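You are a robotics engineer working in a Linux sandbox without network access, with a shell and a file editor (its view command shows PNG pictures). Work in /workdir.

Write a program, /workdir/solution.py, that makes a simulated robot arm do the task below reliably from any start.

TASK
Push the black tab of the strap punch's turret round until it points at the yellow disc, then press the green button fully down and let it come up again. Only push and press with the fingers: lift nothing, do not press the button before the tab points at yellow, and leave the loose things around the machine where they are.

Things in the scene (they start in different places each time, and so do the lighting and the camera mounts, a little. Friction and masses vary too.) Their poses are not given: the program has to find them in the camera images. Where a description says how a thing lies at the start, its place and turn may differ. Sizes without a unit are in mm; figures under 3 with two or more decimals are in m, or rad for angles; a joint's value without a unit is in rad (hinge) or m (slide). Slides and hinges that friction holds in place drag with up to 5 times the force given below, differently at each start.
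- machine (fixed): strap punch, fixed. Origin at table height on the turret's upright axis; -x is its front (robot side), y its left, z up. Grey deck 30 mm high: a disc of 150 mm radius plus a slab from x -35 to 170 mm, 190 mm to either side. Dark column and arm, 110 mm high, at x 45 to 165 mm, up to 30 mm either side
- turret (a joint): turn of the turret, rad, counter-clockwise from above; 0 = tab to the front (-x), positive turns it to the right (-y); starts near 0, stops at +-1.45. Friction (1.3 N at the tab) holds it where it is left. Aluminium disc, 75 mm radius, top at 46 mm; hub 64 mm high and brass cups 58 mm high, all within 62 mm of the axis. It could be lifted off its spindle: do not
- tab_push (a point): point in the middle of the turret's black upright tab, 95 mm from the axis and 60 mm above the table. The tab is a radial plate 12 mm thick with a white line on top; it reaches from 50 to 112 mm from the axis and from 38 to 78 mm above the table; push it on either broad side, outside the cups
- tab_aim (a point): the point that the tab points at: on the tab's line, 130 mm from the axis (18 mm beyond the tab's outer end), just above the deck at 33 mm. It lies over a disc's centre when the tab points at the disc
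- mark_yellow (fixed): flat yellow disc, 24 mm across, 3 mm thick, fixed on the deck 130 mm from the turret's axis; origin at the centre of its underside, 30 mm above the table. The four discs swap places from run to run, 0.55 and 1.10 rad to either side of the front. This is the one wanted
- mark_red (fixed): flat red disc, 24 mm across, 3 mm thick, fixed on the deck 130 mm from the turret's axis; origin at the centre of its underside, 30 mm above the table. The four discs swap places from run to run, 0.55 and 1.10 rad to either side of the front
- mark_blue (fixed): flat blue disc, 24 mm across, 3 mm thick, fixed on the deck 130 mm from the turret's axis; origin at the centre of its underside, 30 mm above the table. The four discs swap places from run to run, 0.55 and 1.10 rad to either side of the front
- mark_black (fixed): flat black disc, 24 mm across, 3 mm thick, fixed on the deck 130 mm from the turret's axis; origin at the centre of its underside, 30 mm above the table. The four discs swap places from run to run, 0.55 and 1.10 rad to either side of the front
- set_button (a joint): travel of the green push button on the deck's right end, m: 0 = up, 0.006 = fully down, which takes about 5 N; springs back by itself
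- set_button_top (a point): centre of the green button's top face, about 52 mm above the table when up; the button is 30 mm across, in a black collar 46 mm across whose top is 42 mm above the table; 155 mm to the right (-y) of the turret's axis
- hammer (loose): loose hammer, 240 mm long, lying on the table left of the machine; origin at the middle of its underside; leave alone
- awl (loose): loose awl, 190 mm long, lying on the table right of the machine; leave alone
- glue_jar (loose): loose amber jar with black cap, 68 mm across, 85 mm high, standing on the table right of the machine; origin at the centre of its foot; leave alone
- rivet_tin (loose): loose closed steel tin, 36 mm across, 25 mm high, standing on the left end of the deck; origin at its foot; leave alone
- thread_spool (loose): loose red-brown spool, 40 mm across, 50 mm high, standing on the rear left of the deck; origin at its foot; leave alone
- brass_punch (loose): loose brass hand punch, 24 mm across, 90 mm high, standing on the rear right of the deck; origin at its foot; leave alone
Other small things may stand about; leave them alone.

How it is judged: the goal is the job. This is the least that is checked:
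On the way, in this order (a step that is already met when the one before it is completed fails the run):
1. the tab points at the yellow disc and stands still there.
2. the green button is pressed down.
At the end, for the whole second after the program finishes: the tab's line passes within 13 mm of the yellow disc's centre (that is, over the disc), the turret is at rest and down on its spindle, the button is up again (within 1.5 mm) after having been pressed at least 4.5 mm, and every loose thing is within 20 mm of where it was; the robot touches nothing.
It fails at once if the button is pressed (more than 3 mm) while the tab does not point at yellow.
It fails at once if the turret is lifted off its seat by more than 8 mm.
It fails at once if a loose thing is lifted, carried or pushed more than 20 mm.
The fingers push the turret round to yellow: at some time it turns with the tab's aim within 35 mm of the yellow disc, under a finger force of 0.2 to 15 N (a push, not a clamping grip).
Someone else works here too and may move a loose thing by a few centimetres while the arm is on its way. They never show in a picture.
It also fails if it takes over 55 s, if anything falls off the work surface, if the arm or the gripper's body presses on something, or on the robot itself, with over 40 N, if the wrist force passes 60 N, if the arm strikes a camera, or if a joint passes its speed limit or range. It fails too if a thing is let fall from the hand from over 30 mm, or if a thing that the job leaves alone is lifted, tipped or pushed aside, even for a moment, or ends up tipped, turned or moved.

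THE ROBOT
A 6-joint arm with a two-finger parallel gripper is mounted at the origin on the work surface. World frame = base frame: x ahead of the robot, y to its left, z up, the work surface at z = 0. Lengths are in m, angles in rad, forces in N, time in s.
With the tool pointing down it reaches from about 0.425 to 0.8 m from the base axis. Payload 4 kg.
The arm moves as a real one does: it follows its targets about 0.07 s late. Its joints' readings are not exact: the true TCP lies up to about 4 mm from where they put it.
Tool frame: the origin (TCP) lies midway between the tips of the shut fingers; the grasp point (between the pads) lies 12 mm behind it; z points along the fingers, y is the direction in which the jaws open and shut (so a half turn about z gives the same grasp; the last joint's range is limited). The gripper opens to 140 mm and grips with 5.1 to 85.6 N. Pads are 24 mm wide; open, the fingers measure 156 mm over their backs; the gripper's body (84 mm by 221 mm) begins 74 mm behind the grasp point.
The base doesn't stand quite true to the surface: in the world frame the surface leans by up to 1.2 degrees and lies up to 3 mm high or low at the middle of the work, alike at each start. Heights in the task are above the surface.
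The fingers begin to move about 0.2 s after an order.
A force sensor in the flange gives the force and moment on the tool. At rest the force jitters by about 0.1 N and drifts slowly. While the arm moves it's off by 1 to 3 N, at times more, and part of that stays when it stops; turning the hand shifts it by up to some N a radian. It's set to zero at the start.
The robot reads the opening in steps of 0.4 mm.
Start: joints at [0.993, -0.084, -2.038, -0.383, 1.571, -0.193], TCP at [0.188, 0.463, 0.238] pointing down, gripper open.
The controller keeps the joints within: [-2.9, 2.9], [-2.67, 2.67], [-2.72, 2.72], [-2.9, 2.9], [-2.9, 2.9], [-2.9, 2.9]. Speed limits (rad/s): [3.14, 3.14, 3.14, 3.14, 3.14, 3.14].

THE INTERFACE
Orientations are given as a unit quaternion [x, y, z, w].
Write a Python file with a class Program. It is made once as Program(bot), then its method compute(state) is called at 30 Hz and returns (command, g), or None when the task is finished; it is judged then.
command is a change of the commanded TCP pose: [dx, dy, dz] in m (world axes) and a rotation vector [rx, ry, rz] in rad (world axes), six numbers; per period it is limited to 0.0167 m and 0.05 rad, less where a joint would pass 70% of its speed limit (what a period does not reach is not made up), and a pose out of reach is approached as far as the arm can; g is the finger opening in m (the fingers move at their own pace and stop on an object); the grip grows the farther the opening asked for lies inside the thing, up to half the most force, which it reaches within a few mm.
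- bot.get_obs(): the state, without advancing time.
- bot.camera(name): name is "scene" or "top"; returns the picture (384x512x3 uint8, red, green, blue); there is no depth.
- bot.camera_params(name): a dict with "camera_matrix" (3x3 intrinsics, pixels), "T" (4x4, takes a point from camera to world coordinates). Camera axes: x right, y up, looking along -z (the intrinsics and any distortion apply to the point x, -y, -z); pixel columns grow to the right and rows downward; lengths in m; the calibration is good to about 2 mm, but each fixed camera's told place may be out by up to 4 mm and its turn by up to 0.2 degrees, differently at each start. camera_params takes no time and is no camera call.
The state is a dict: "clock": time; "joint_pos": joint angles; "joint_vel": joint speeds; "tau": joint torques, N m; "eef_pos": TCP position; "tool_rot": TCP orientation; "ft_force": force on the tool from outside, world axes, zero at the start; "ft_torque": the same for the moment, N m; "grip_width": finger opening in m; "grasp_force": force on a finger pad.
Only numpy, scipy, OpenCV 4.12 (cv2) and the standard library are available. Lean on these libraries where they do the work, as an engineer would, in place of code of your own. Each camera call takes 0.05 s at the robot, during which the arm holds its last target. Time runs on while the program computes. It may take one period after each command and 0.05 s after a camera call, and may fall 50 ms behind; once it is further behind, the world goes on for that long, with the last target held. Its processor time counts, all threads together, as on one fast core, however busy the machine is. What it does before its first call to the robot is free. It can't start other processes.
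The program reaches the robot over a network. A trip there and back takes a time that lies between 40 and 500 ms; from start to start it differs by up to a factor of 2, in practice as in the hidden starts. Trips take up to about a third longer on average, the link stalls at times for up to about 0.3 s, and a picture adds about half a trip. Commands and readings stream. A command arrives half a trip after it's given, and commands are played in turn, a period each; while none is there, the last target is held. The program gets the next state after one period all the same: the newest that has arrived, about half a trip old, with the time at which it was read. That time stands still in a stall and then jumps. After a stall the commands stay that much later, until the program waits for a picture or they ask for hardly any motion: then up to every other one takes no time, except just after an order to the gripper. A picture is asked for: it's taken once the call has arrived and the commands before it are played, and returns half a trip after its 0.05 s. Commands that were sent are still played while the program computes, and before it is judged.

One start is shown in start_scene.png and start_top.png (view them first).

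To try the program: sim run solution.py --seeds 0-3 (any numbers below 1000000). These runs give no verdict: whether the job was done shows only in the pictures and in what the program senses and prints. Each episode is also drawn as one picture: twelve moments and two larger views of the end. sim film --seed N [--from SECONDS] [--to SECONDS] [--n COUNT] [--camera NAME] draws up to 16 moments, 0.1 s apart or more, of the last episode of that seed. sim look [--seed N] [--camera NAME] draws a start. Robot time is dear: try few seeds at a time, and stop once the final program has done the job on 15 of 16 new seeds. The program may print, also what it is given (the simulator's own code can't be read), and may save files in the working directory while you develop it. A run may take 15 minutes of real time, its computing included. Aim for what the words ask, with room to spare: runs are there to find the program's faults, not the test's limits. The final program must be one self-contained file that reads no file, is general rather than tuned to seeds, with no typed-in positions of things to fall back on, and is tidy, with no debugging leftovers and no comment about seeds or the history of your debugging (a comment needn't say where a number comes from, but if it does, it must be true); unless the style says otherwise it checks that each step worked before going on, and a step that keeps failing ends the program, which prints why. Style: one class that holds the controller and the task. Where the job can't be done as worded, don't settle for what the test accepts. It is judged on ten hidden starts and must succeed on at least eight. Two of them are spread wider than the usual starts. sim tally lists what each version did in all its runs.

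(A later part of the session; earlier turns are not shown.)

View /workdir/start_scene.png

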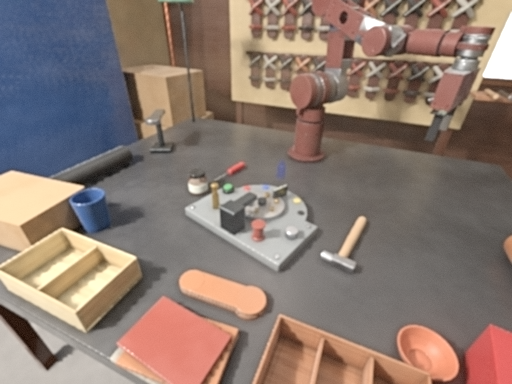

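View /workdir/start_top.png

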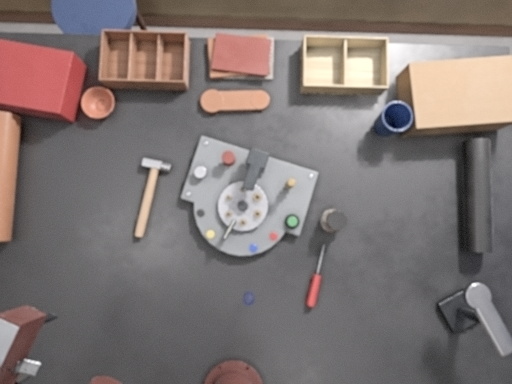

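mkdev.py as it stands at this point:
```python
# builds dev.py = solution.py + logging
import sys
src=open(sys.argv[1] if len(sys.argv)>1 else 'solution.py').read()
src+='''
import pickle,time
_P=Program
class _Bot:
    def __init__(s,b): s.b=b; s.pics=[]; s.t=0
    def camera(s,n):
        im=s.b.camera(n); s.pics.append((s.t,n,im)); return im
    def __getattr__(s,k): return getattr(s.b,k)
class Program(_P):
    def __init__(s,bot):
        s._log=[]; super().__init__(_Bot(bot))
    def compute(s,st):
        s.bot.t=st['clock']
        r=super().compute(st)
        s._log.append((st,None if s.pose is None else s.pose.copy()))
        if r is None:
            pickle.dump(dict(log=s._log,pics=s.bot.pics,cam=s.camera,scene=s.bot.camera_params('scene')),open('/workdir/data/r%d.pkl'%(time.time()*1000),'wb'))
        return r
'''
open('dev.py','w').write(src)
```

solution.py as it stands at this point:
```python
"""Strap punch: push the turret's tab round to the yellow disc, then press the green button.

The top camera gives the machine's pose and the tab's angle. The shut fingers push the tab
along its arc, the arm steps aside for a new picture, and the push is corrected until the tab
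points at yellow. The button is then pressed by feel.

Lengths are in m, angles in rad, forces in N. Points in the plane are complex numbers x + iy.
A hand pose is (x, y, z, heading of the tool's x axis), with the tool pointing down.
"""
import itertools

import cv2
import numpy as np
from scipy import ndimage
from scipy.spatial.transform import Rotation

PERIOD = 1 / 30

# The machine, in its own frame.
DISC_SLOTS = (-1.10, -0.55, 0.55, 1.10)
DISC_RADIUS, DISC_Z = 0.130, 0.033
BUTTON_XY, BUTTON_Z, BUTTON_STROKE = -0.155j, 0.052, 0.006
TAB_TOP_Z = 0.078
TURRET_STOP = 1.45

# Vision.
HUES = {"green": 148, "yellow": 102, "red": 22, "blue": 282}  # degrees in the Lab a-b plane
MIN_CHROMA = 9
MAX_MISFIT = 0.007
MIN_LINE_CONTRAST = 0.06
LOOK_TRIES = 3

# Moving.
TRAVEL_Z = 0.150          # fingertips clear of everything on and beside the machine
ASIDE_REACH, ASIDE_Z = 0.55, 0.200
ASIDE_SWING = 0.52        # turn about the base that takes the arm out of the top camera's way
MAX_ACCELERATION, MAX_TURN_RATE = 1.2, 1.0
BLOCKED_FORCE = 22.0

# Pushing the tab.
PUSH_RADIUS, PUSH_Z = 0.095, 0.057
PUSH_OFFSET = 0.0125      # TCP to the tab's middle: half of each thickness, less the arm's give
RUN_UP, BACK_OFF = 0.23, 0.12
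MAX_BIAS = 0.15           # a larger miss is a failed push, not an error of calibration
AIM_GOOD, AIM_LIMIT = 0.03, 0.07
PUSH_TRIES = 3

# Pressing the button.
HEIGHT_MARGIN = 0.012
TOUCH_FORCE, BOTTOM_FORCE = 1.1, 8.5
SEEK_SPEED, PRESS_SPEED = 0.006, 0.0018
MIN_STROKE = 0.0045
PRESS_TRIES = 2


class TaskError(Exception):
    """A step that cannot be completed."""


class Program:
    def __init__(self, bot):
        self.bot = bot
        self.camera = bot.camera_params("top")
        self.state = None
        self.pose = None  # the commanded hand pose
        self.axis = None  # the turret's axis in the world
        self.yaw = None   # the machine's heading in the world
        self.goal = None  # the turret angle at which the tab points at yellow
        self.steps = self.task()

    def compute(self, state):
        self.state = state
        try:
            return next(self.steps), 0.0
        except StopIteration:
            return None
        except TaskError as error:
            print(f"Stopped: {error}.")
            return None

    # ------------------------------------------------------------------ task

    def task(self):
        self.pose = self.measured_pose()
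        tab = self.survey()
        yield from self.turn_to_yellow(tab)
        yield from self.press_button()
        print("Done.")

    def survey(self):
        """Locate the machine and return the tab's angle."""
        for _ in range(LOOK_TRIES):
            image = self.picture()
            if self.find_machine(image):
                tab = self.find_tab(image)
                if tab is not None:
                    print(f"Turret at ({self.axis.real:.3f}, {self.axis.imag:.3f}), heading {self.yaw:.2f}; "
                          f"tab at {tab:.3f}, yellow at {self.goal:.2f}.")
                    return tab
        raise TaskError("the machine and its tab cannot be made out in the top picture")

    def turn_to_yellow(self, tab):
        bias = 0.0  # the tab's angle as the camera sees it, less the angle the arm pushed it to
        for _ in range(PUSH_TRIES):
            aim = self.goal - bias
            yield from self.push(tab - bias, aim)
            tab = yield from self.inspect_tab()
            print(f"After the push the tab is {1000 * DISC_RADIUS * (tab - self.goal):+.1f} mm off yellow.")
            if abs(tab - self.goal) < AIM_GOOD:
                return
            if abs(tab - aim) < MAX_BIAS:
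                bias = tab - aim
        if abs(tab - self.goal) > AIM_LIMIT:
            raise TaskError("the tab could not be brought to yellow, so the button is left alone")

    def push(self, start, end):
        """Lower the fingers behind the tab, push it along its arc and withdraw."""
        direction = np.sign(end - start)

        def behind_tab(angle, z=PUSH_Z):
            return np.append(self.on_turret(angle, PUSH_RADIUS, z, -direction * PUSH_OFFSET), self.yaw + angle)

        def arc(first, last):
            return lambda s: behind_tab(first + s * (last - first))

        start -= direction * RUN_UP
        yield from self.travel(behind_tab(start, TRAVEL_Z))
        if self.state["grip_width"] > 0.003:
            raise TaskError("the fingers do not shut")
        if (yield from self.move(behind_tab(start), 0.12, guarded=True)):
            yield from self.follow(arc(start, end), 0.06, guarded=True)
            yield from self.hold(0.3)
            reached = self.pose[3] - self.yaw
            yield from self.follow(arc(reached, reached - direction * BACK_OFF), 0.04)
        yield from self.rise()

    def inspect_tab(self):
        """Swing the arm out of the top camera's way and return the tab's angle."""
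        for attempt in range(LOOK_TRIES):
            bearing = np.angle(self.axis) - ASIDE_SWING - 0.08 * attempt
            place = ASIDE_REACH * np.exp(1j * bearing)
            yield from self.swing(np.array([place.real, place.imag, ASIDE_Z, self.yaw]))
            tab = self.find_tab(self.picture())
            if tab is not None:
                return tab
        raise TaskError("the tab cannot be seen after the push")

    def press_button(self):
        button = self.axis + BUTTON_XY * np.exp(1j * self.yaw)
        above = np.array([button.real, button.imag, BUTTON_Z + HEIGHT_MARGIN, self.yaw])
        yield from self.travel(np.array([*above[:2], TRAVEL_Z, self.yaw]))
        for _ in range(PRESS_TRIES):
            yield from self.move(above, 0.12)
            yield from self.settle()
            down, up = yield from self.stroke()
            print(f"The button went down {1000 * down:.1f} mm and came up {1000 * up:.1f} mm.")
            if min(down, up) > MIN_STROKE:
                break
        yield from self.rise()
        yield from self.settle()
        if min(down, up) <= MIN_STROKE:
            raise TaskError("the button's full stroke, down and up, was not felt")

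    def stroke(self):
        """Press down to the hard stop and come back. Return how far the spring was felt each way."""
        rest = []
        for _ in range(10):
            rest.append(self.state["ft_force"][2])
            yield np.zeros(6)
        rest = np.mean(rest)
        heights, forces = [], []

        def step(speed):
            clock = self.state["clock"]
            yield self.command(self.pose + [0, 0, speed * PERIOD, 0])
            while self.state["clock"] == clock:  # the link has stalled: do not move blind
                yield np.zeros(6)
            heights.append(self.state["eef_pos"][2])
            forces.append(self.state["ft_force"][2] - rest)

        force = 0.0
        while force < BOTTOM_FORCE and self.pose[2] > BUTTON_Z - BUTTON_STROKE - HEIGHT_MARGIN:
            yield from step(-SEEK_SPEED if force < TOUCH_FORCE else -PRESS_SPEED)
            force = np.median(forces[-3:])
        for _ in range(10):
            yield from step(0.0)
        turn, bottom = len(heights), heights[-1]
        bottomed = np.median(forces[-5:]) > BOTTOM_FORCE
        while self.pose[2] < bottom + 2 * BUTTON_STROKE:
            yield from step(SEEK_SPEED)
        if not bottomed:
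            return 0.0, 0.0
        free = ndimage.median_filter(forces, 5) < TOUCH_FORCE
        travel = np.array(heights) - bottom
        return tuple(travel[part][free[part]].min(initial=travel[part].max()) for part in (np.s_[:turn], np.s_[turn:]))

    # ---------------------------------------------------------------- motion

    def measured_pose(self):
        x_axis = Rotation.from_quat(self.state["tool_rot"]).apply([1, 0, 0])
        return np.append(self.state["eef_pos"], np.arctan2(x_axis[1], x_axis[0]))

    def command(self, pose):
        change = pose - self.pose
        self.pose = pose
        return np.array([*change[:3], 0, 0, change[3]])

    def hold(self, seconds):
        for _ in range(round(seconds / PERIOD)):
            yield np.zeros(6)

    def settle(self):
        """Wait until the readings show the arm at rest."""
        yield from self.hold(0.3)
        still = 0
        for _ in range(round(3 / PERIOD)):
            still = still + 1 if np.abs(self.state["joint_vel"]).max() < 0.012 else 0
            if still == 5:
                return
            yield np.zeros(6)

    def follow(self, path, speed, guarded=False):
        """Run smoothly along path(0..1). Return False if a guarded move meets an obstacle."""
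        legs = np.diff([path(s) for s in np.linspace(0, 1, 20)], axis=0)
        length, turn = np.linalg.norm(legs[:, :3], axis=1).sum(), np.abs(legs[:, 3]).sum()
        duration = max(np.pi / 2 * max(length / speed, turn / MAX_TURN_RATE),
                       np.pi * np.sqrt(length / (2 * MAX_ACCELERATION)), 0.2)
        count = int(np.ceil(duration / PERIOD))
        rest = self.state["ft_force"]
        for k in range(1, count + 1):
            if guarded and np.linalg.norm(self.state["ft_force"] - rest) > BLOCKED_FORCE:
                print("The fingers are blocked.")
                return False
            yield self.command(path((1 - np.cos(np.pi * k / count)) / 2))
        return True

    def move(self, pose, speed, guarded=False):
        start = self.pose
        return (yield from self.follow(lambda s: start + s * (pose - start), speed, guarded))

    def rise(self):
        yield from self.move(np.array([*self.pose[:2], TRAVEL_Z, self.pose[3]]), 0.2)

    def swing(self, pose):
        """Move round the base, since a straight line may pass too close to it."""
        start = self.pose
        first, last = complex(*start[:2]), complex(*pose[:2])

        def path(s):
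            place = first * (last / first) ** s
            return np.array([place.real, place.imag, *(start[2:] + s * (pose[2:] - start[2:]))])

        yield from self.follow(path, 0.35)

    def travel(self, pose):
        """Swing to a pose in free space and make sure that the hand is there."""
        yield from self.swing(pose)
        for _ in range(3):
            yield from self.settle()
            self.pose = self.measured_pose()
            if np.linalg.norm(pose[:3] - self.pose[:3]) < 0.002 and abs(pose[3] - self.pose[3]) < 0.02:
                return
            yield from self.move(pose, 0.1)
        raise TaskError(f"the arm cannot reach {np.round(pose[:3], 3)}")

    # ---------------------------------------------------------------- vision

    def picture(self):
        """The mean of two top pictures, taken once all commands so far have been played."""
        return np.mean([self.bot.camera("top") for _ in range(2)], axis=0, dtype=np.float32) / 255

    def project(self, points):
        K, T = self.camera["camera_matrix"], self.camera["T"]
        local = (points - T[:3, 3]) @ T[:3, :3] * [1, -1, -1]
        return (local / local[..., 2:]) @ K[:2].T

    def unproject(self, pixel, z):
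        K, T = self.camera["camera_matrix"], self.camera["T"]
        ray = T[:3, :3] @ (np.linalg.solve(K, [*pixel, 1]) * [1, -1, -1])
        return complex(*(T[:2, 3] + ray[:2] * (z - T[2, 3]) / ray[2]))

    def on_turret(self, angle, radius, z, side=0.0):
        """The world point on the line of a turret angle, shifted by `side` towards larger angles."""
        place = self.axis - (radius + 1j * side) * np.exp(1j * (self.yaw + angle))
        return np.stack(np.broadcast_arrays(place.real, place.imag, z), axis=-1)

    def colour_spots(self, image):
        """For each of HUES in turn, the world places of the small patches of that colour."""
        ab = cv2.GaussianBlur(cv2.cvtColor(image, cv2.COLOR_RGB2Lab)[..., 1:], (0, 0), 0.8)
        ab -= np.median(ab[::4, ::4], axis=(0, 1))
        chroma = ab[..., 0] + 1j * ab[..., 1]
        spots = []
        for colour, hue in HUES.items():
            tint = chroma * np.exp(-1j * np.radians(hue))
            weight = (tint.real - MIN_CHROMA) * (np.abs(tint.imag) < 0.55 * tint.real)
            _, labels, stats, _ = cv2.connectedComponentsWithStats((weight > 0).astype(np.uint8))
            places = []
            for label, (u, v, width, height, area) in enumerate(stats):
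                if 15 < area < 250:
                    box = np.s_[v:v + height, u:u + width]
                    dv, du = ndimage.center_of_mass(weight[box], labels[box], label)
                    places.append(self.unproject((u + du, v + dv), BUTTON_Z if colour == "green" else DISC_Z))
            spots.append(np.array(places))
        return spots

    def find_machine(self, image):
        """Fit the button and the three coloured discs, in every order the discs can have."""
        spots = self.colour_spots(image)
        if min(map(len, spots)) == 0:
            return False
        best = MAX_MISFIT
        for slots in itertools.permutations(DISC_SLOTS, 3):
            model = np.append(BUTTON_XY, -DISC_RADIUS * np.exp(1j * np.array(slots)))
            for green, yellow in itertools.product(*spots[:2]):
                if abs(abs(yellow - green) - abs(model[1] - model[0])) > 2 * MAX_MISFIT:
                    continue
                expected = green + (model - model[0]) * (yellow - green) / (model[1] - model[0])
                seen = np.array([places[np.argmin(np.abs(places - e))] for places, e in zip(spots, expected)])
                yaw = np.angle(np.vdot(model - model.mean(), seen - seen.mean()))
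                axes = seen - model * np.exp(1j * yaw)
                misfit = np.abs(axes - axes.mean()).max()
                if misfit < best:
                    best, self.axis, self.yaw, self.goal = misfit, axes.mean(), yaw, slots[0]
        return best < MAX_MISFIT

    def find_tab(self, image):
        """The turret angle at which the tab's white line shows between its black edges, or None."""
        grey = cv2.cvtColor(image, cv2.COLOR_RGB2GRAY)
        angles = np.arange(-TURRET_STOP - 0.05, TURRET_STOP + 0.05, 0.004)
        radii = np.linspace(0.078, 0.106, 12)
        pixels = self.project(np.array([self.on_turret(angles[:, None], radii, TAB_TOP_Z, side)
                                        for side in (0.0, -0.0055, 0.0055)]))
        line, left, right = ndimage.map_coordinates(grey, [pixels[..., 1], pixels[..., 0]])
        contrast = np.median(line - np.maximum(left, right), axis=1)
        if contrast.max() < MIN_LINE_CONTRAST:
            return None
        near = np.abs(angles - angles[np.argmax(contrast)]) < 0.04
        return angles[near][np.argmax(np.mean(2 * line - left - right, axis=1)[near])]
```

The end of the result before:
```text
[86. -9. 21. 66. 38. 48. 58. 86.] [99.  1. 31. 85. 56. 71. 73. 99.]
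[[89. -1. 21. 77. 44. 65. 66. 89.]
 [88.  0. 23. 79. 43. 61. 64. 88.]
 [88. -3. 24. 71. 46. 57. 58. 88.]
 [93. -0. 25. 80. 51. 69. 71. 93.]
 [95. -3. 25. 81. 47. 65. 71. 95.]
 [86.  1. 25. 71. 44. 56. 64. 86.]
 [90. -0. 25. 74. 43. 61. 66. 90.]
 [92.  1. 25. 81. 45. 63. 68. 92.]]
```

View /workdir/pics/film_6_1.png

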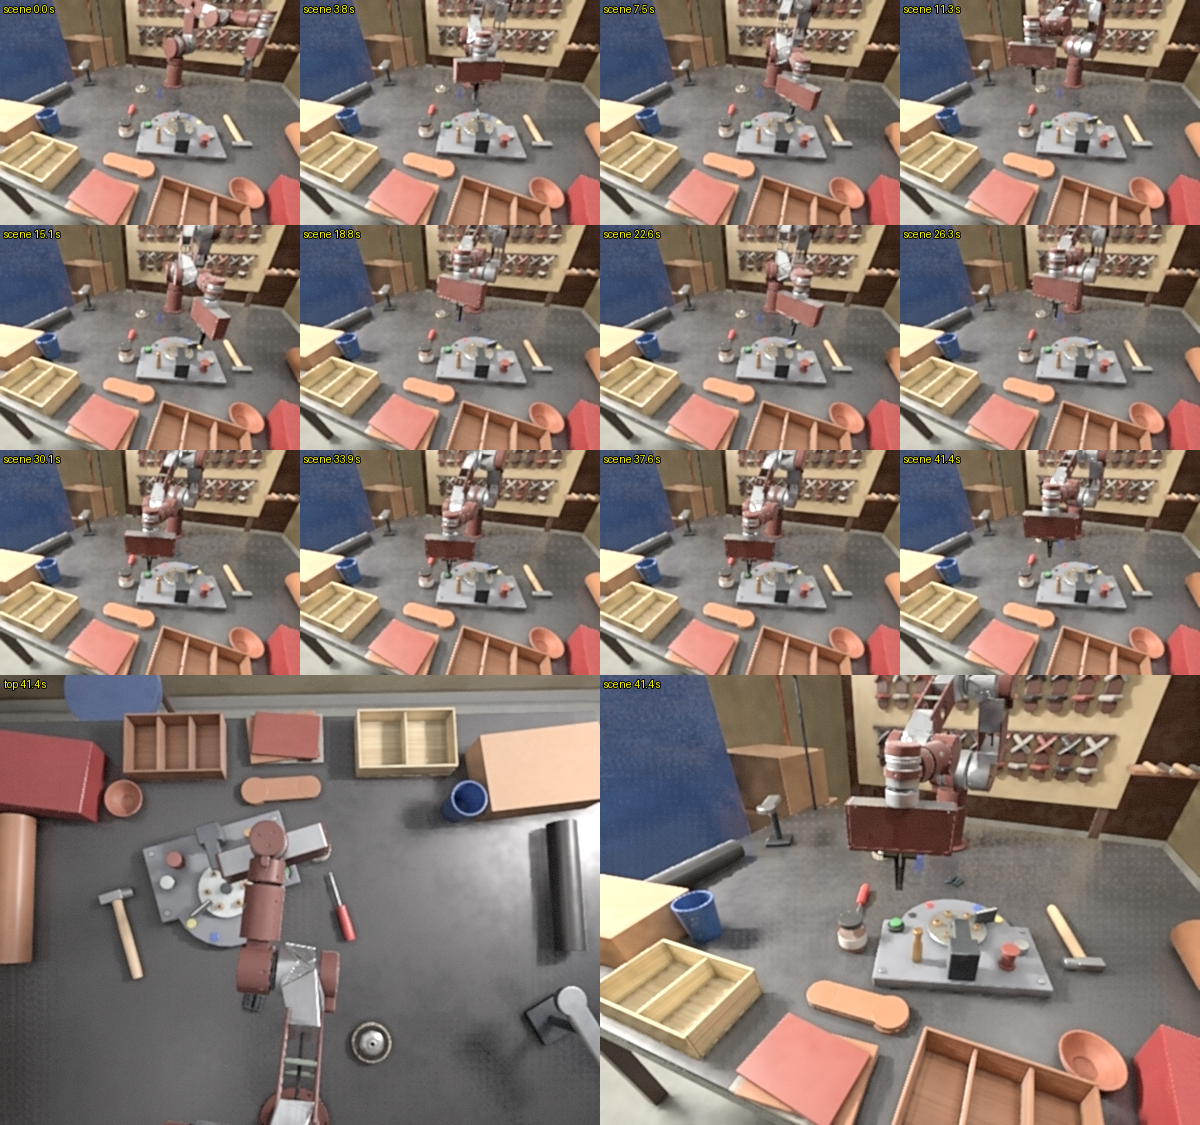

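```bash
cd /workdir; python3 - <<'E'
s=open('solution.py').read()
def rep(a,b):
    global s
    assert s.count(a)==1,a
    s=s.replace(a,b)
rep("PUSH_OFFSET = 0.0125      # TCP to the tab's middle: half of each thickness, less the arm's give","PUSH_OFFSET = 0.015       # from the TCP to the tab's middle while they touch")
rep("RUN_UP, BACK_OFF = 0.23, 0.12","RUN_UP, BACK_OFF = 0.22, 0.12  # turret angles kept clear of the tab going down and coming up")
rep("MIN_CHROMA = 9\n","CHROMA_LEVELS = (9, 6, 13)  # thresholds for a coloured patch, tried in turn\n")
rep("""        for _ in range(LOOK_TRIES):
            image = self.picture()
            if self.find_machine(image):""","""        for min_chroma in CHROMA_LEVELS:
            image = self.picture()
            if self.find_machine(self.colour_spots(image, min_chroma)):""")
rep("def colour_spots(self, image):","def colour_spots(self, image, min_chroma):")
rep("MIN_CHROMA)","min_chroma)")
rep("def find_machine(self, image):","def find_machine(self, spots):")
rep("        spots = self.colour_spots(image)\n","")
rep("""        bias = 0.0  # the tab's angle as the camera sees it, less the angle the arm pushed it to
        for _ in range(PUSH_TRIES):
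            aim = self.goal - bias
            yield from self.push(tab - bias, aim)
""","""        misses = {}  # per push direction: the tab's angle in the picture, less the angle pushed to
        for _ in range(PUSH_TRIES):
            direction = np.sign(self.goal - tab)
            bias = misses.get(direction, misses.get(-direction, 0.0))
            aim = self.goal - bias
            yield from self.push(tab - bias, aim)
""")
rep("                bias = tab - aim\n","                misses[direction] = tab - aim\n")
rep("""        if abs(tab - self.goal) > AIM_LIMIT""","""        if abs(tab - self.goal) > AIM_LIMIT""")
rep("AIM_GOOD, AIM_LIMIT = 0.03, 0.07","AIM_GOOD = 0.03           # no further push is needed\nAIM_LIMIT = 0.07          # the button is never pressed with the tab farther off")
rep("""        return tuple(travel[part][free[part]].min(initial=travel[part].max()) for part in (np.s_[:turn], np.s_[turn:]))""",
"""        return [travel[leg].min(where=free[leg], initial=travel[leg].max()) for leg in (np.s_[:turn], np.s_[turn:])]""")
open('solution.py','w').write(s)
E
python3 mkdev.py; sim run dev.py --seeds 4-7
```

```text
seed 4: ran (25.08 s, 0.09 s of it while the program computed)
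  peaks (forces smoothed over 0.04 s; joint_speed as a share of its limit): {'wrist_N': 15.32, 'joint_speed': 0.34}
  printed:
    Turret at (0.576, 0.058), heading -0.26; tab at 0.116, yellow at -0.55.
    After the push the tab is +2.9 mm off yellow.
    The button went down 6.2 mm and came up 6.2 mm.
    Done.
seed 5: ran (25.08 s, 0.08 s of it while the program computed)
  peaks (forces smoothed over 0.04 s; joint_speed as a share of its limit): {'wrist_N': 14.26, 'joint_speed': 0.25}
  printed:
    Turret at (0.565, 0.170), heading -0.13; tab at 0.236, yellow at 1.10.
    After the push the tab is +2.1 mm off yellow.
    The button went down 6.3 mm and came up 6.2 mm.
    Done.
seed 6: ran (32.85 s, 0.1 s of it while the program computed)
  peaks (forces smoothed over 0.04 s; joint_speed as a share of its limit): {'wrist_N': 15.54, 'joint_speed': 0.38}
  printed:
    Turret at (0.562, -0.151), heading -0.07; tab at -0.168, yellow at -0.55.
    After the push the tab is +7.0 mm off yellow.
    After the push the tab is +0.3 mm off yellow.
    The button went down 6.0 mm and came up 5.1 mm.
    Done.
seed 7: ran (26.56 s, 0.08 s of it while the program computed)
  peaks (forces smoothed over 0.04 s; joint_speed as a share of its limit): {'wrist_N': 14.37, 'joint_speed': 0.47}
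  printed:
    Turret at (0.616, 0.119), heading -0.17; tab at 0.084, yellow at -1.10.
    After the push the tab is +1.0 mm off yellow.
    The button went down 6.3 mm and came up 6.2 mm.
    Done.
seed 4 drawn, picture: /workdir/pics/film_10_4.png
seed 5 drawn, picture: /workdir/pics/film_10_5.png
seed 6 drawn, picture: /workdir/pics/film_10_6.png
seed 7 drawn, picture: /workdir/pics/film_10_7.png
4 run
```

```bash
cd /workdir; cat > an.py <<'E'
import pickle,glob,cv2,numpy as np
from solution import *
class B:
    def __init__(s,p): s.p=p
    def camera_params(s,n): return s.p
tiles=[]
for f in sorted(glob.glob('data/r*.pkl'))[1:]:
    d=pickle.load(open(f,'rb'))
    t=np.array([s['clock'] for s,_ in d['log']]);X=np.array([s['eef_pos'] for s,_ in d['log']]);F=np.array([s['ft_force'] for s,_ in d['log']]);C=np.array([c for _,c in d['log']])
    P=Program(B(d['cam'])); g=lambda k:np.mean([d['pics'][k][2],d['pics'][k+1][2]],0,dtype=np.float32)/255
    P.find_machine(P.colour_spots(g(0),9)); im=g(len(d['pics'])-2); a=P.find_tab(im)
    low=np.where(abs(C[:,2]-PUSH_Z)<1e-6)[0]; low=low[:np.argmax(np.diff(np.r_[low,10**6])>1)]
    i=low[0]; f0=F[i-45:i-35].mean(0)
    print(np.round(P.axis,3),'bottom',round(X[:,2].min()*1000,1),'descent dF',np.abs(F[i-12:i+8]-f0).max(0).round(1),'push',np.linalg.norm(F[low]-f0,axis=1).max().round(1),'maxgap',np.diff(t).max().round(2))
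    if P.axis.imag<-.14:
        k=X[:,2].argmin(); print(np.c_[X[k-60:k+60:3,2]*1000,F[k-60:k+60:3,2]].round(1).T)
    u,v=P.project(np.array([P.axis.real,P.axis.imag,.03])).astype(int); o=np.array([u-60,v-45])
    c=cv2.resize((im[o[1]:o[1]+110,o[0]:o[0]+120]*255).astype(np.uint8),None,fx=4,fy=4,interpolation=cv2.INTER_CUBIC)
    for pt,col in ((P.on_turret(a,.13,.033),(255,0,0)),(P.on_turret(a,.08,.078),(0,255,0)),(P.on_turret(a,.106,.078),(0,255,0))):
        cv2.circle(c,tuple(((P.project(pt)-o+.5)*4-.5).round().astype(int).tolist()),2,col,-1)
    tiles.append(c)
tiles+=[tiles[0]*0]*(-len(tiles)%4)
cv2.imwrite('pics/v.png',np.vstack([np.hstack(tiles[i:i+4]) for i in range(0,len(tiles),4)])[...,::-1])
E
python3 an.py
```

View /workdir/pics/v.png

```text
(0.594-0.105j) bottom 37.0 descent dF [0.9 0.9 1.2] push 6.0 maxgap 0.52
(0.606+0.169j) bottom 42.8 descent dF [1.1 1.1 1.3] push 8.3 maxgap 0.38
(0.565+0.065j) bottom 40.7 descent dF [1.  0.9 1.5] push 7.3 maxgap 0.47
(0.565+0.17j) bottom 42.9 descent dF [1.4 1.1 1.3] push 5.3 maxgap 0.59
(0.576+0.058j) bottom 40.6 descent dF [0.9 1.5 2. ] push 4.0 maxgap 0.41
(0.616+0.119j) bottom 41.8 descent dF [0.7 0.9 1.2] push 8.1 maxgap 0.58
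(0.562-0.151j) bottom 36.0 descent dF [1.4 1.  1.2] push 10.1 maxgap 0.44
[[38.5 38.3 38.2 38.  37.8 37.6 37.4 37.3 37.1 36.9 36.7 36.5 36.4 36.2
  36.1 36.1 36.1 36.  36.  36.  36.  36.1 36.2 36.7 37.5 38.2 39.  39.6
  40.3 40.9 41.5 42.1 42.3 43.  43.7 44.4 45.  45.6 46.1 46.8]
 [ 3.9  3.8  4.   4.3  4.2  4.5  4.7  4.6  5.1  4.9  5.   5.4  5.4  5.3
   8.   9.6 11.4 12.4 12.3 12.5 12.4 10.5  5.3  4.6  4.3  2.9  3.3  2.4
   2.   1.5  1.2  0.9 -0.3  0.1 -0.5 -0.5 -0.1 -0.1 -0.2  0.2]]
```

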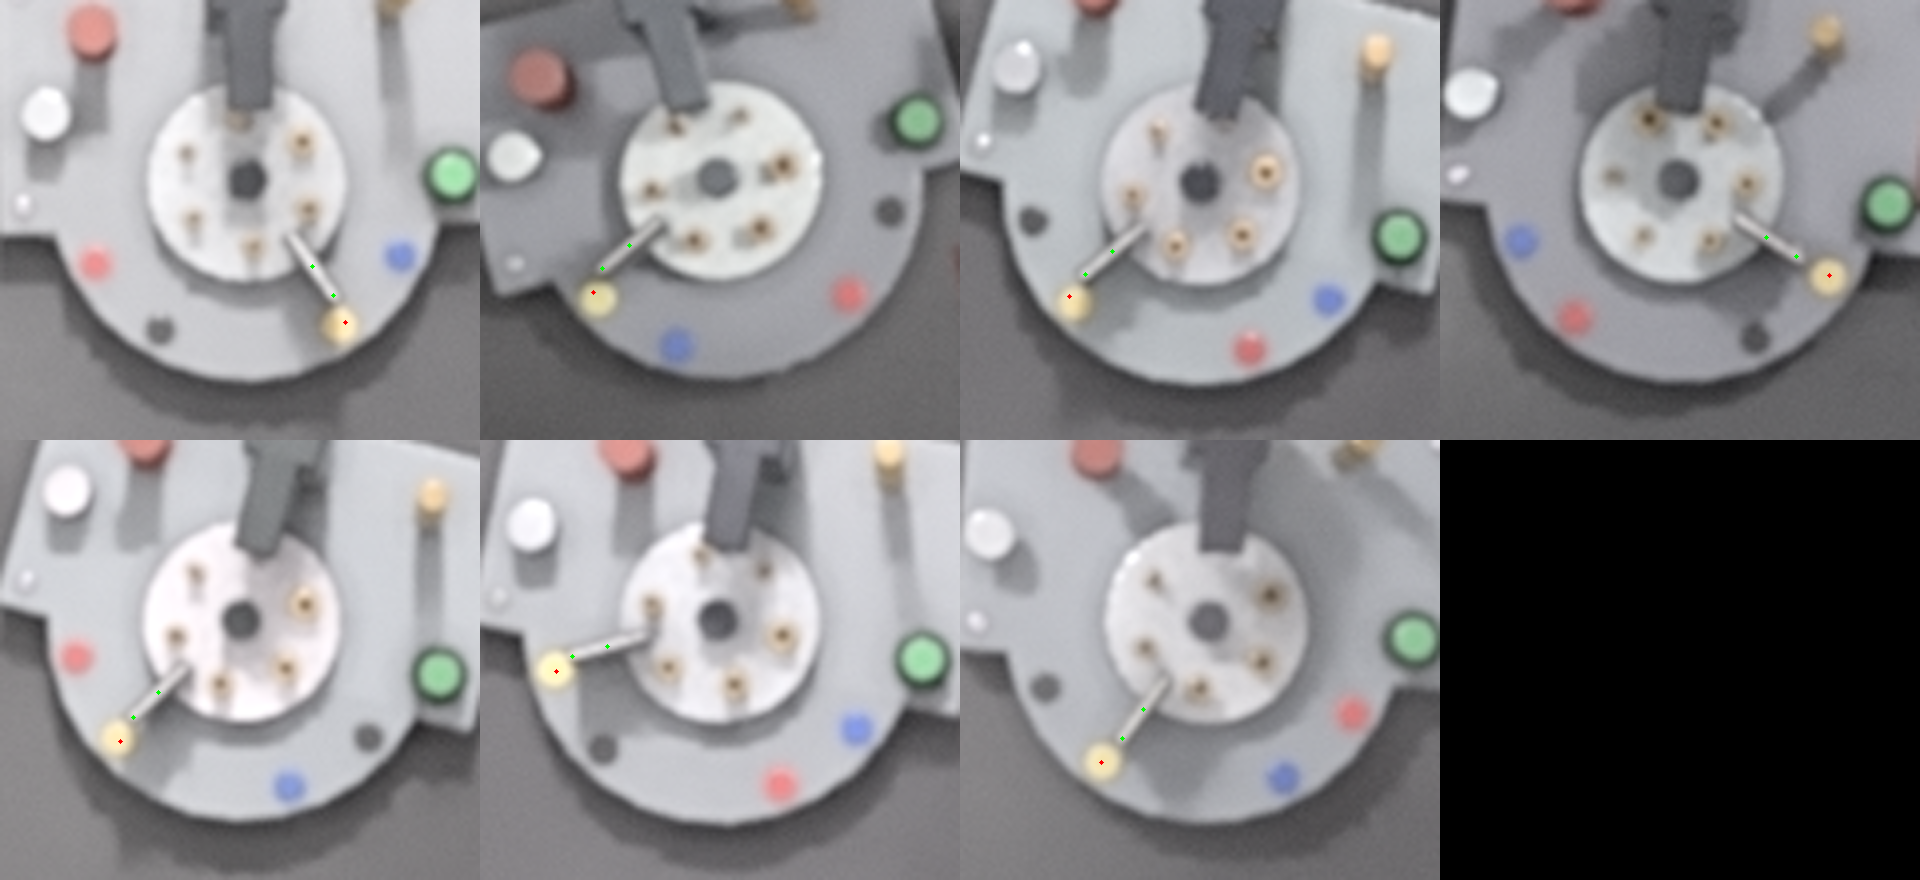

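```bash
cd /workdir; python3 - <<'E'
s=open('solution.py').read()
def rep(a,b):
    global s
    assert s.count(a)==1,a
    s=s.replace(a,b)
rep("HEIGHT_MARGIN = 0.012\nTOUCH_FORCE, BOTTOM_FORCE = 1.1, 8.5","SEARCH_TOP, SEARCH_BOTTOM = BUTTON_Z + 0.012, BUTTON_Z - 0.026  # wide, as the surface leans\nFREE_FORCE, TOUCH_FORCE, BOTTOM_FORCE = 0.7, 1.1, 8.5")
rep("BUTTON_Z + HEIGHT_MARGIN","SEARCH_TOP")
rep("BUTTON_Z - BUTTON_STROKE - HEIGHT_MARGIN","SEARCH_BOTTOM")
rep("""        free = ndimage.median_filter(forces, 5) < TOUCH_FORCE
        travel = np.array(heights) - bottom
        return [travel[leg].min(where=free[leg], initial=travel[leg].max()) for leg in (np.s_[:turn], np.s_[turn:])]
""","""        return [self.touch_height(heights[leg], forces[leg]) - bottom for leg in (np.s_[:turn], np.s_[turn:])]

    @staticmethod
    def touch_height(heights, forces):
        \"\"\"The lowest height on one leg of a stroke at which the fingers were free of the button.\"\"\"
        heights, forces = np.array(heights), ndimage.median_filter(forces, 5)
        in_the_air = np.median(forces[heights > heights.max() - 0.002])
        return heights[forces < in_the_air + FREE_FORCE].min()
""")
open('solution.py','w').write(s)
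E
sim run solution.py --seeds 2000-2003; sim run solution.py --seeds 2004-2007
```

```text
seed 2000: ran (28.07 s, 0.09 s of it while the program computed)
  peaks (forces smoothed over 0.04 s; joint_speed as a share of its limit): {'wrist_N': 15.26, 'joint_speed': 0.5}
  printed:
    Turret at (0.560, -0.026), heading 0.00; tab at 0.240, yellow at -1.10.
    After the push the tab is -1.0 mm off yellow.
    The button went down 6.3 mm and came up 6.2 mm.
    Done.
seed 2001: ran (26.59 s, 0.08 s of it while the program computed)
  peaks (forces smoothed over 0.04 s; joint_speed as a share of its limit): {'wrist_N': 13.0, 'joint_speed': 0.25}
  printed:
    Turret at (0.595, -0.163), heading 0.28; tab at 0.224, yellow at 0.55.
    After the push the tab is -0.3 mm off yellow.
    The button went down 6.3 mm and came up 6.3 mm.
    Done.
seed 2002: ran (24.79 s, 0.08 s of it while the program computed)
  peaks (forces smoothed over 0.04 s; joint_speed as a share of its limit): {'wrist_N': 18.52, 'joint_speed': 0.27}
  printed:
    Turret at (0.542, 0.187), heading -0.21; tab at 0.288, yellow at 1.10.
    After the push the tab is -2.1 mm off yellow.
    The button went down 6.5 mm and came up 6.3 mm.
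    Done.
seed 2003: ran (26.08 s, 0.09 s of it while the program computed)
  peaks (forces smoothed over 0.04 s; joint_speed as a share of its limit): {'wrist_N': 13.46, 'joint_speed': 0.23}
  printed:
    Turret at (0.562, 0.044), heading 0.30; tab at 0.100, yellow at 1.10.
    After the push the tab is -2.1 mm off yellow.
    The button went down 6.2 mm and came up 6.3 mm.
    Done.
seed 2000 drawn, picture: /workdir/pics/film_14_2000.png
seed 2001 drawn, picture: /workdir/pics/film_14_2001.png
seed 2002 drawn, picture: /workdir/pics/film_14_2002.png
seed 2003 drawn, picture: /workdir/pics/film_14_2003.png
4 run
seed 2004: ran (26.12 s, 0.08 s of it while the program computed)
  peaks (forces smoothed over 0.04 s; joint_speed as a share of its limit): {'wrist_N': 15.04, 'joint_speed': 0.51}
  printed:
    Turret at (0.584, 0.045), heading 0.10; tab at -0.204, yellow at -1.10.
    After the push the tab is -0.5 mm off yellow.
    The button went down 6.3 mm and came up 6.2 mm.
    Done.
seed 2005: ran (26.09 s, 0.08 s of it while the program computed)
  peaks (forces smoothed over 0.04 s; joint_speed as a share of its limit): {'wrist_N': 13.31, 'joint_speed': 0.5}
  printed:
    Turret at (0.610, 0.087), heading 0.24; tab at -0.080, yellow at -1.10.
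    After the push the tab is -2.6 mm off yellow.
    The button went down 6.2 mm and came up 6.3 mm.
    Done.
seed 2006: ran (36.38 s, 0.07 s of it while the program computed)
  peaks (forces smoothed over 0.04 s; joint_speed as a share of its limit): {'wrist_N': 14.63, 'joint_speed': 0.51}
  printed:
    Turret at (0.619, -0.043), heading -0.09; tab at 0.264, yellow at -1.10.
    After the push the tab is -7.3 mm off yellow.
    After the push the tab is -0.5 mm off yellow.
    The button went down 6.3 mm and came up 6.2 mm.
    Done.
seed 2007: ran (35.11 s, 0.07 s of it while the program computed)
  peaks (forces smoothed over 0.04 s; joint_speed as a share of its limit): {'wrist_N': 14.63, 'joint_speed': 0.51}
  printed:
    Turret at (0.561, 0.067), heading 0.10; tab at 0.236, yellow at -1.10.
    After the push the tab is -4.2 mm off yellow.
    After the push the tab is -0.5 mm off yellow.
    The button went down 6.2 mm and came up 6.2 mm.
    Done.
seed 2004 drawn, picture: /workdir/pics/film_18_2004.png
seed 2005 drawn, picture: /workdir/pics/film_18_2005.png
seed 2006 drawn, picture: /workdir/pics/film_18_2006.png
seed 2007 drawn, picture: /workdir/pics/film_18_2007.png
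4 run
```

```bash
cd /workdir; sim run solution.py --seeds 2008-2011 | grep -v drawn; sim run solution.py --seeds 2012-2015| grep -v drawn; sim tally
python3 - <<'E'
import cv2,glob,numpy as np
fs=sorted(glob.glob('/workdir/pics/film_*_20??.png'),key=lambda f:f[-8:])
t=[cv2.imread(f) for f in fs]
a=[i[740:1020,130:480] for i in t]; b=[i[840:1040,770:1120] for i in t]
c=[np.vstack(x) for x in zip(a,b)]
cv2.imwrite('/workdir/pics/v.png',np.vstack([np.hstack(c[i:i+4]) for i in range(0,16,4)]))
E
```

View /workdir/pics/v.png

```text
seed 2008: ran (27.07 s, 0.07 s of it while the program computed)
  peaks (forces smoothed over 0.04 s; joint_speed as a share of its limit): {'wrist_N': 13.53, 'joint_speed': 0.49}
  printed:
    Turret at (0.589, 0.019), heading -0.30; tab at -0.032, yellow at -1.10.
    After the push the tab is +2.1 mm off yellow.
    The button went down 6.3 mm and came up 6.2 mm.
    Done.
seed 2009: ran (31.55 s, 0.08 s of it while the program computed)
  peaks (forces smoothed over 0.04 s; joint_speed as a share of its limit): {'wrist_N': 15.4, 'joint_speed': 0.28}
  printed:
    Turret at (0.557, -0.068), heading -0.04; tab at -0.008, yellow at 0.55.
    After the push the tab is -5.5 mm off yellow.
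    After the push the tab is -0.3 mm off yellow.
    The button went down 6.2 mm and came up 6.2 mm.
    Done.
seed 2010: ran (26.15 s, 0.07 s of it while the program computed)
  peaks (forces smoothed over 0.04 s; joint_speed as a share of its limit): {'wrist_N': 15.29, 'joint_speed': 0.34}
  printed:
    Turret at (0.614, 0.016), heading -0.16; tab at 0.208, yellow at -0.55.
    After the push the tab is +1.8 mm off yellow.
    The button went down 6.4 mm and came up 6.2 mm.
    Done.
seed 2011: ran (24.4 s, 0.07 s of it while the program computed)
  peaks (forces smoothed over 0.04 s; joint_speed as a share of its limit): {'wrist_N': 13.82, 'joint_speed': 0.29}
  printed:
    Turret at (0.559, 0.009), heading -0.16; tab at 0.068, yellow at 0.55.
    After the push the tab is +3.4 mm off yellow.
    The button went down 6.2 mm and came up 6.2 mm.
    Done.
4 run
seed 2012: ran (32.98 s, 0.08 s of it while the program computed)
  peaks (forces smoothed over 0.04 s; joint_speed as a share of its limit): {'wrist_N': 14.72, 'joint_speed': 0.37}
  printed:
    Turret at (0.597, -0.044), heading -0.13; tab at 0.040, yellow at -0.55.
    After the push the tab is +8.6 mm off yellow.
    After the push the tab is -1.3 mm off yellow.
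    The button went down 6.2 mm and came up 6.2 mm.
    Done.
seed 2013: ran (34.57 s, 0.09 s of it while the program computed)
  peaks (forces smoothed over 0.04 s; joint_speed as a share of its limit): {'wrist_N': 13.73, 'joint_speed': 0.5}
  printed:
    Turret at (0.568, -0.058), heading 0.26; tab at -0.064, yellow at -1.10.
    After the push the tab is +4.2 mm off yellow.
    After the push the tab is +0.5 mm off yellow.
    The button went down 6.3 mm and came up 6.3 mm.
    Done.
seed 2014: ran (31.62 s, 0.06 s of it while the program computed)
  peaks (forces smoothed over 0.04 s; joint_speed as a share of its limit): {'wrist_N': 16.04, 'joint_speed': 0.36}
  printed:
    Turret at (0.617, 0.014), heading 0.02; tab at -0.204, yellow at -0.55.
    After the push the tab is +4.9 mm off yellow.
    After the push the tab is +0.3 mm off yellow.
    The button went down 6.2 mm and came up 6.2 mm.
    Done.
seed 2015: ran (32.32 s, 0.08 s of it while the program computed)
  peaks (forces smoothed over 0.04 s; joint_speed as a share of its limit): {'wrist_N': 14.51, 'joint_speed': 0.37}
  printed:
    Turret at (0.580, -0.004), heading 0.28; tab at 0.028, yellow at -0.55.
    After the push the tab is +4.9 mm off yellow.
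    After the push the tab is -1.3 mm off yellow.
    The button went down 6.4 mm and came up 6.2 mm.
    Done.
4 run
version 1, probe.py: 2 runs, on seeds 0-1; peak wrist force 0 N, highest fall 0 mm, largest shift of a thing to be left alone 0 mm
version 2, dev.py: 1 runs, on seeds 0; peak wrist force 20 N, highest fall 0 mm, largest shift of a thing to be left alone 0 mm
version 3, dev.py: 3 runs, on seeds 1-3; peak wrist force 15 N, highest fall 0 mm, largest shift of a thing to be left alone 0 mm
version 4, dev.py: 4 runs, on seeds 4-7; peak wrist force 16 N, highest fall 0 mm, largest shift of a thing to be left alone 0 mm
version 5, solution.py as it stands: 16 runs, on seeds 2000-2015; peak wrist force 18 N, highest fall 0 mm, largest shift of a thing to be left alone 0 mm
```

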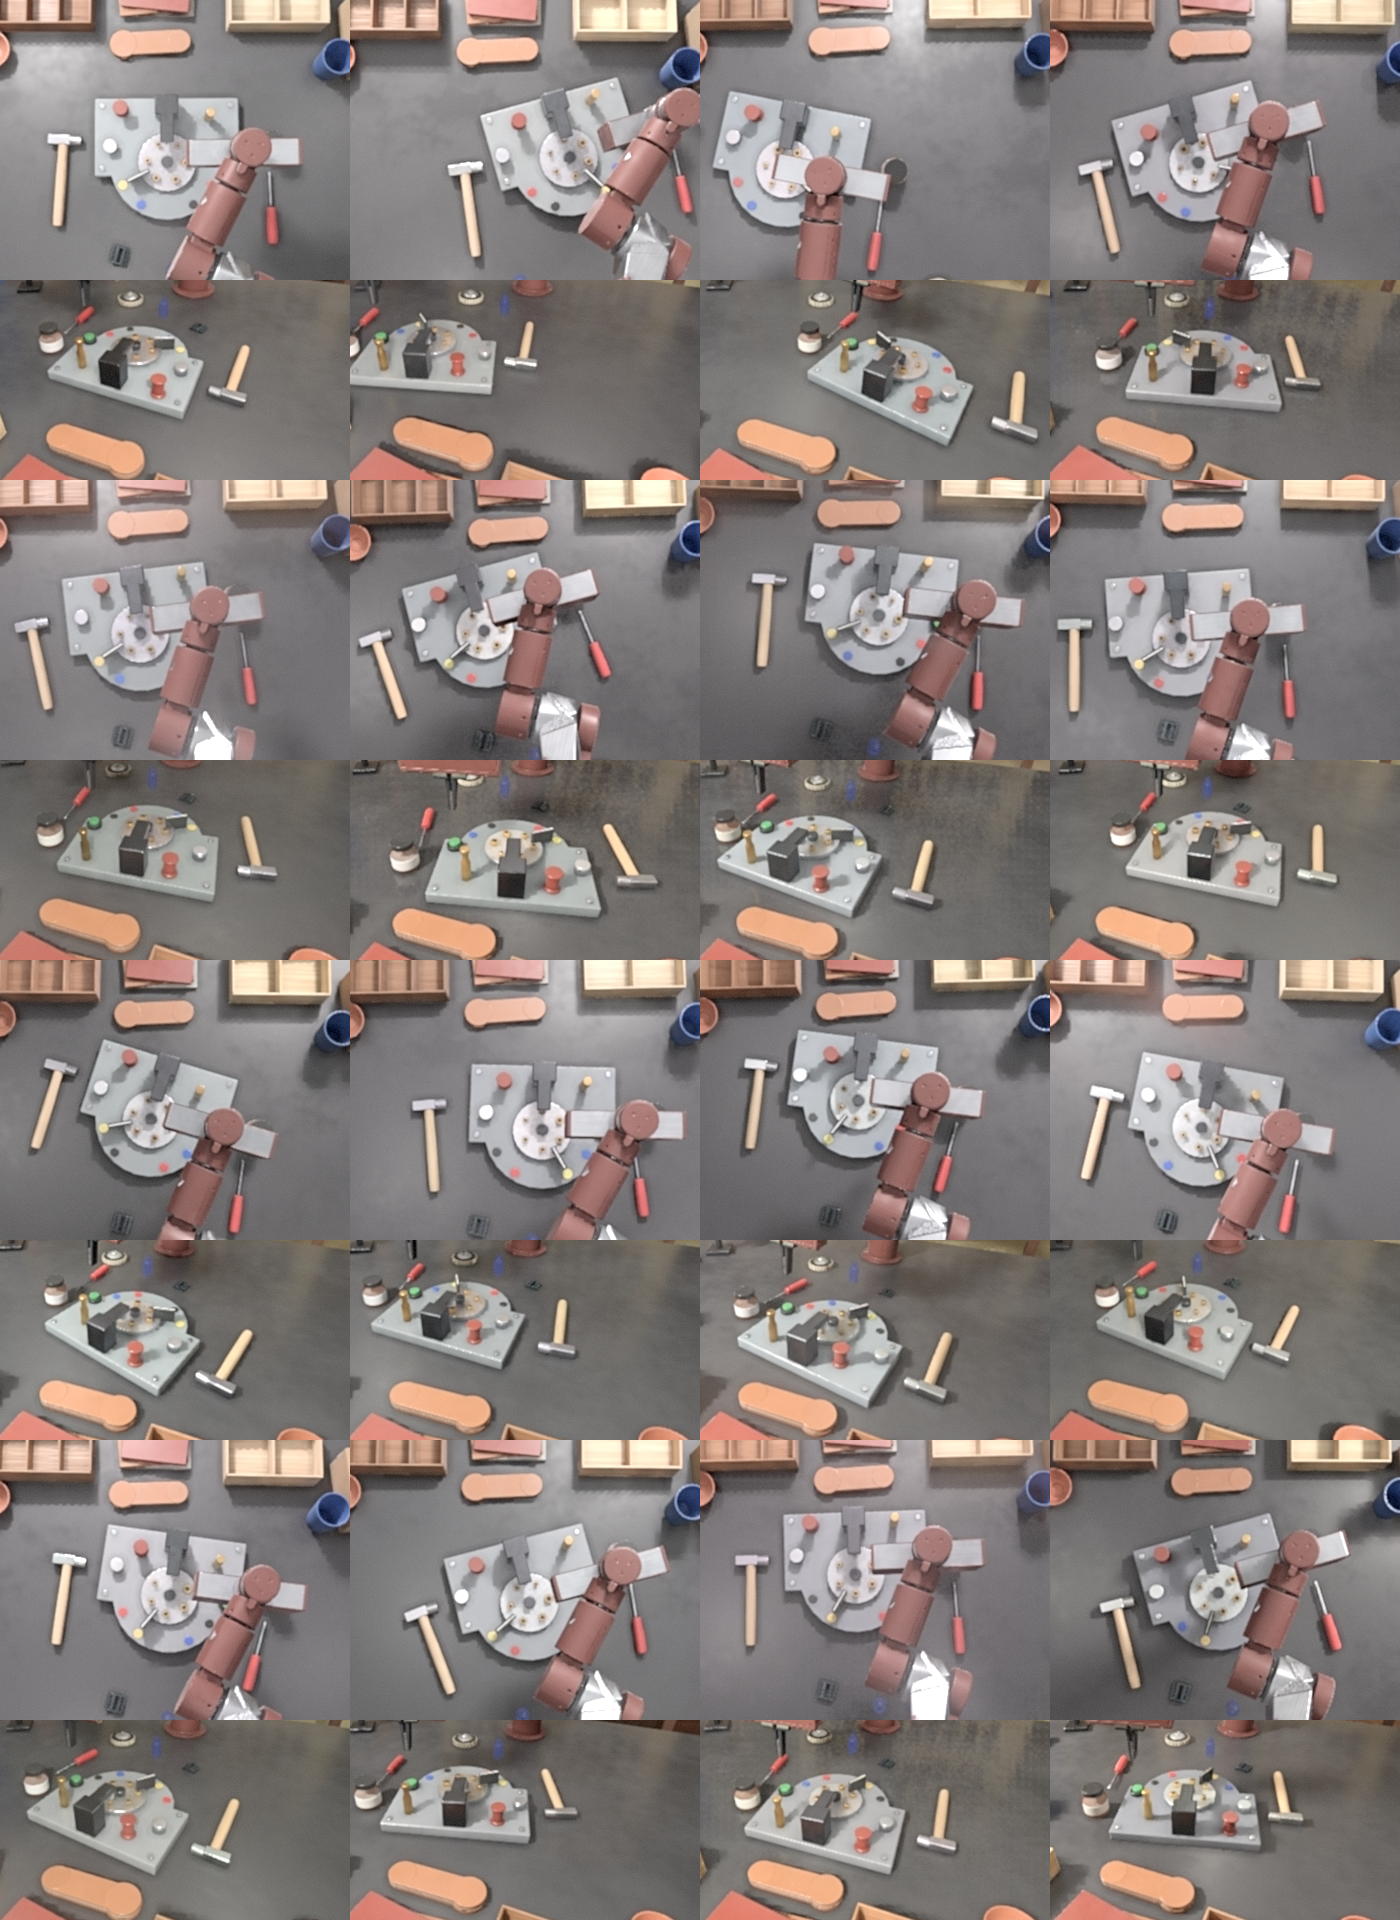

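```bash
cd /workdir; sed -n 1,200p solution.py; rm -rf dev.py mkdev.py probe.py v.py vis0.py tv.py st.py an.py pl.py fk.py look data __pycache__; ls
```

```text
"""Strap punch: push the turret's tab round to the yellow disc, then press the green button.

The top camera gives the machine's pose and the tab's angle. The shut fingers push the tab
along its arc, the arm steps aside for a new picture, and the push is corrected until the tab
points at yellow. The button is then pressed by feel.

Lengths are in m, angles in rad, forces in N. Points in the plane are complex numbers x + iy.
A hand pose is (x, y, z, heading of the tool's x axis), with the tool pointing down.
"""
import itertools

import cv2
import numpy as np
from scipy import ndimage
from scipy.spatial.transform import Rotation

PERIOD = 1 / 30

# The machine, in its own frame.
DISC_SLOTS = (-1.10, -0.55, 0.55, 1.10)
DISC_RADIUS, DISC_Z = 0.130, 0.033
BUTTON_XY, BUTTON_Z, BUTTON_STROKE = -0.155j, 0.052, 0.006
TAB_TOP_Z = 0.078
TURRET_STOP = 1.45

# Vision.
HUES = {"green": 148, "yellow": 102, "red": 22, "blue": 282}  # degrees in the Lab a-b plane
CHROMA_LEVELS = (9, 6, 13)  # thresholds for a coloured patch, tried in turn
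MAX_MISFIT = 0.007
MIN_LINE_CONTRAST = 0.06
LOOK_TRIES = 3

# Moving.
TRAVEL_Z = 0.150          # fingertips clear of everything on and beside the machine
ASIDE_REACH, ASIDE_Z = 0.55, 0.200
ASIDE_SWING = 0.52        # turn about the base that takes the arm out of the top camera's way
MAX_ACCELERATION, MAX_TURN_RATE = 1.2, 1.0
BLOCKED_FORCE = 22.0

# Pushing the tab.
PUSH_RADIUS, PUSH_Z = 0.095, 0.057
PUSH_OFFSET = 0.015       # from the TCP to the tab's middle while they touch
RUN_UP, BACK_OFF = 0.22, 0.12  # turret angles kept clear of the tab going down and coming up
MAX_BIAS = 0.15           # a larger miss is a failed push, not an error of calibration
AIM_GOOD = 0.03           # no further push is needed
AIM_LIMIT = 0.07          # the button is never pressed with the tab farther off
PUSH_TRIES = 3

# Pressing the button.
SEARCH_TOP, SEARCH_BOTTOM = BUTTON_Z + 0.012, BUTTON_Z - 0.026  # wide, as the surface leans
FREE_FORCE, TOUCH_FORCE, BOTTOM_FORCE = 0.7, 1.1, 8.5
SEEK_SPEED, PRESS_SPEED = 0.006, 0.0018
MIN_STROKE = 0.0045
PRESS_TRIES = 2


class TaskError(Exception):
    """A step that cannot be completed."""


class Program:
    def __init__(self, bot):
        self.bot = bot
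        self.camera = bot.camera_params("top")
        self.state = None
        self.pose = None  # the commanded hand pose
        self.axis = None  # the turret's axis in the world
        self.yaw = None   # the machine's heading in the world
        self.goal = None  # the turret angle at which the tab points at yellow
        self.steps = self.task()

    def compute(self, state):
        self.state = state
        try:
            return next(self.steps), 0.0
        except StopIteration:
            return None
        except TaskError as error:
            print(f"Stopped: {error}.")
            return None

    # ------------------------------------------------------------------ task

    def task(self):
        self.pose = self.measured_pose()
        tab = self.survey()
        yield from self.turn_to_yellow(tab)
        yield from self.press_button()
        print("Done.")

    def survey(self):
        """Locate the machine and return the tab's angle."""
        for min_chroma in CHROMA_LEVELS:
            image = self.picture()
            if self.find_machine(self.colour_spots(image, min_chroma)):
                tab = self.find_tab(image)
                if tab is not None:
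                    print(f"Turret at ({self.axis.real:.3f}, {self.axis.imag:.3f}), heading {self.yaw:.2f}; "
                          f"tab at {tab:.3f}, yellow at {self.goal:.2f}.")
                    return tab
        raise TaskError("the machine and its tab cannot be made out in the top picture")

    def turn_to_yellow(self, tab):
        misses = {}  # per push direction: the tab's angle in the picture, less the angle pushed to
        for _ in range(PUSH_TRIES):
            direction = np.sign(self.goal - tab)
            bias = misses.get(direction, misses.get(-direction, 0.0))
            aim = self.goal - bias
            yield from self.push(tab - bias, aim)
            tab = yield from self.inspect_tab()
            print(f"After the push the tab is {1000 * DISC_RADIUS * (tab - self.goal):+.1f} mm off yellow.")
            if abs(tab - self.goal) < AIM_GOOD:
                return
            if abs(tab - aim) < MAX_BIAS:
                misses[direction] = tab - aim
        if abs(tab - self.goal) > AIM_LIMIT:
            raise TaskError("the tab could not be brought to yellow, so the button is left alone")

    def push(self, start, end):
        """Lower the fingers behind the tab, push it along its arc and withdraw."""
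        direction = np.sign(end - start)

        def behind_tab(angle, z=PUSH_Z):
            return np.append(self.on_turret(angle, PUSH_RADIUS, z, -direction * PUSH_OFFSET), self.yaw + angle)

        def arc(first, last):
            return lambda s: behind_tab(first + s * (last - first))

        start -= direction * RUN_UP
        yield from self.travel(behind_tab(start, TRAVEL_Z))
        if self.state["grip_width"] > 0.003:
            raise TaskError("the fingers do not shut")
        if (yield from self.move(behind_tab(start), 0.12, guarded=True)):
            yield from self.follow(arc(start, end), 0.06, guarded=True)
            yield from self.hold(0.3)
            reached = self.pose[3] - self.yaw
            yield from self.follow(arc(reached, reached - direction * BACK_OFF), 0.04)
        yield from self.rise()

    def inspect_tab(self):
        """Swing the arm out of the top camera's way and return the tab's angle."""
        for attempt in range(LOOK_TRIES):
            bearing = np.angle(self.axis) - ASIDE_SWING - 0.08 * attempt
            place = ASIDE_REACH * np.exp(1j * bearing)
            yield from self.swing(np.array([place.real, place.imag, ASIDE_Z, self.yaw]))
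            tab = self.find_tab(self.picture())
            if tab is not None:
                return tab
        raise TaskError("the tab cannot be seen after the push")

    def press_button(self):
        button = self.axis + BUTTON_XY * np.exp(1j * self.yaw)
        above = np.array([button.real, button.imag, SEARCH_TOP, self.yaw])
        yield from self.travel(np.array([*above[:2], TRAVEL_Z, self.yaw]))
        for _ in range(PRESS_TRIES):
            yield from self.move(above, 0.12)
            yield from self.settle()
            down, up = yield from self.stroke()
            print(f"The button went down {1000 * down:.1f} mm and came up {1000 * up:.1f} mm.")
            if min(down, up) > MIN_STROKE:
                break
        yield from self.rise()
        yield from self.settle()
        if min(down, up) <= MIN_STROKE:
            raise TaskError("the button's full stroke, down and up, was not felt")

    def stroke(self):
        """Press down to the hard stop and come back. Return how far the spring was felt each way."""
        rest = []
        for _ in range(10):
            rest.append(self.state["ft_force"][2])
            yield np.zeros(6)
        rest = np.mean(rest)
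        heights, forces = [], []

        def step(speed):
            clock = self.state["clock"]
            yield self.command(self.pose + [0, 0, speed * PERIOD, 0])
            while self.state["clock"] == clock:  # the link has stalled: do not move blind
                yield np.zeros(6)
            heights.append(self.state["eef_pos"][2])
            forces.append(self.state["ft_force"][2] - rest)

        force = 0.0
        while force < BOTTOM_FORCE and self.pose[2] > SEARCH_BOTTOM:
            yield from step(-SEEK_SPEED if force < TOUCH_FORCE else -PRESS_SPEED)
            force = np.median(forces[-3:])
        for _ in range(10):
            yield from step(0.0)
        turn, bottom = len(heights), heights[-1]
        bottomed = np.median(forces[-5:]) > BOTTOM_FORCE
        while self.pose[2] < bottom + 2 * BUTTON_STROKE:
            yield from step(SEEK_SPEED)
        if not bottomed:
            return 0.0, 0.0
        return [self.touch_height(heights[leg], forces[leg]) - bottom for leg in (np.s_[:turn], np.s_[turn:])]

    @staticmethod
    def touch_height(heights, forces):
        """The lowest height on one leg of a stroke at which the fingers were free of the button."""
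pics
solution.py
start_scene.png
start_top.png
```

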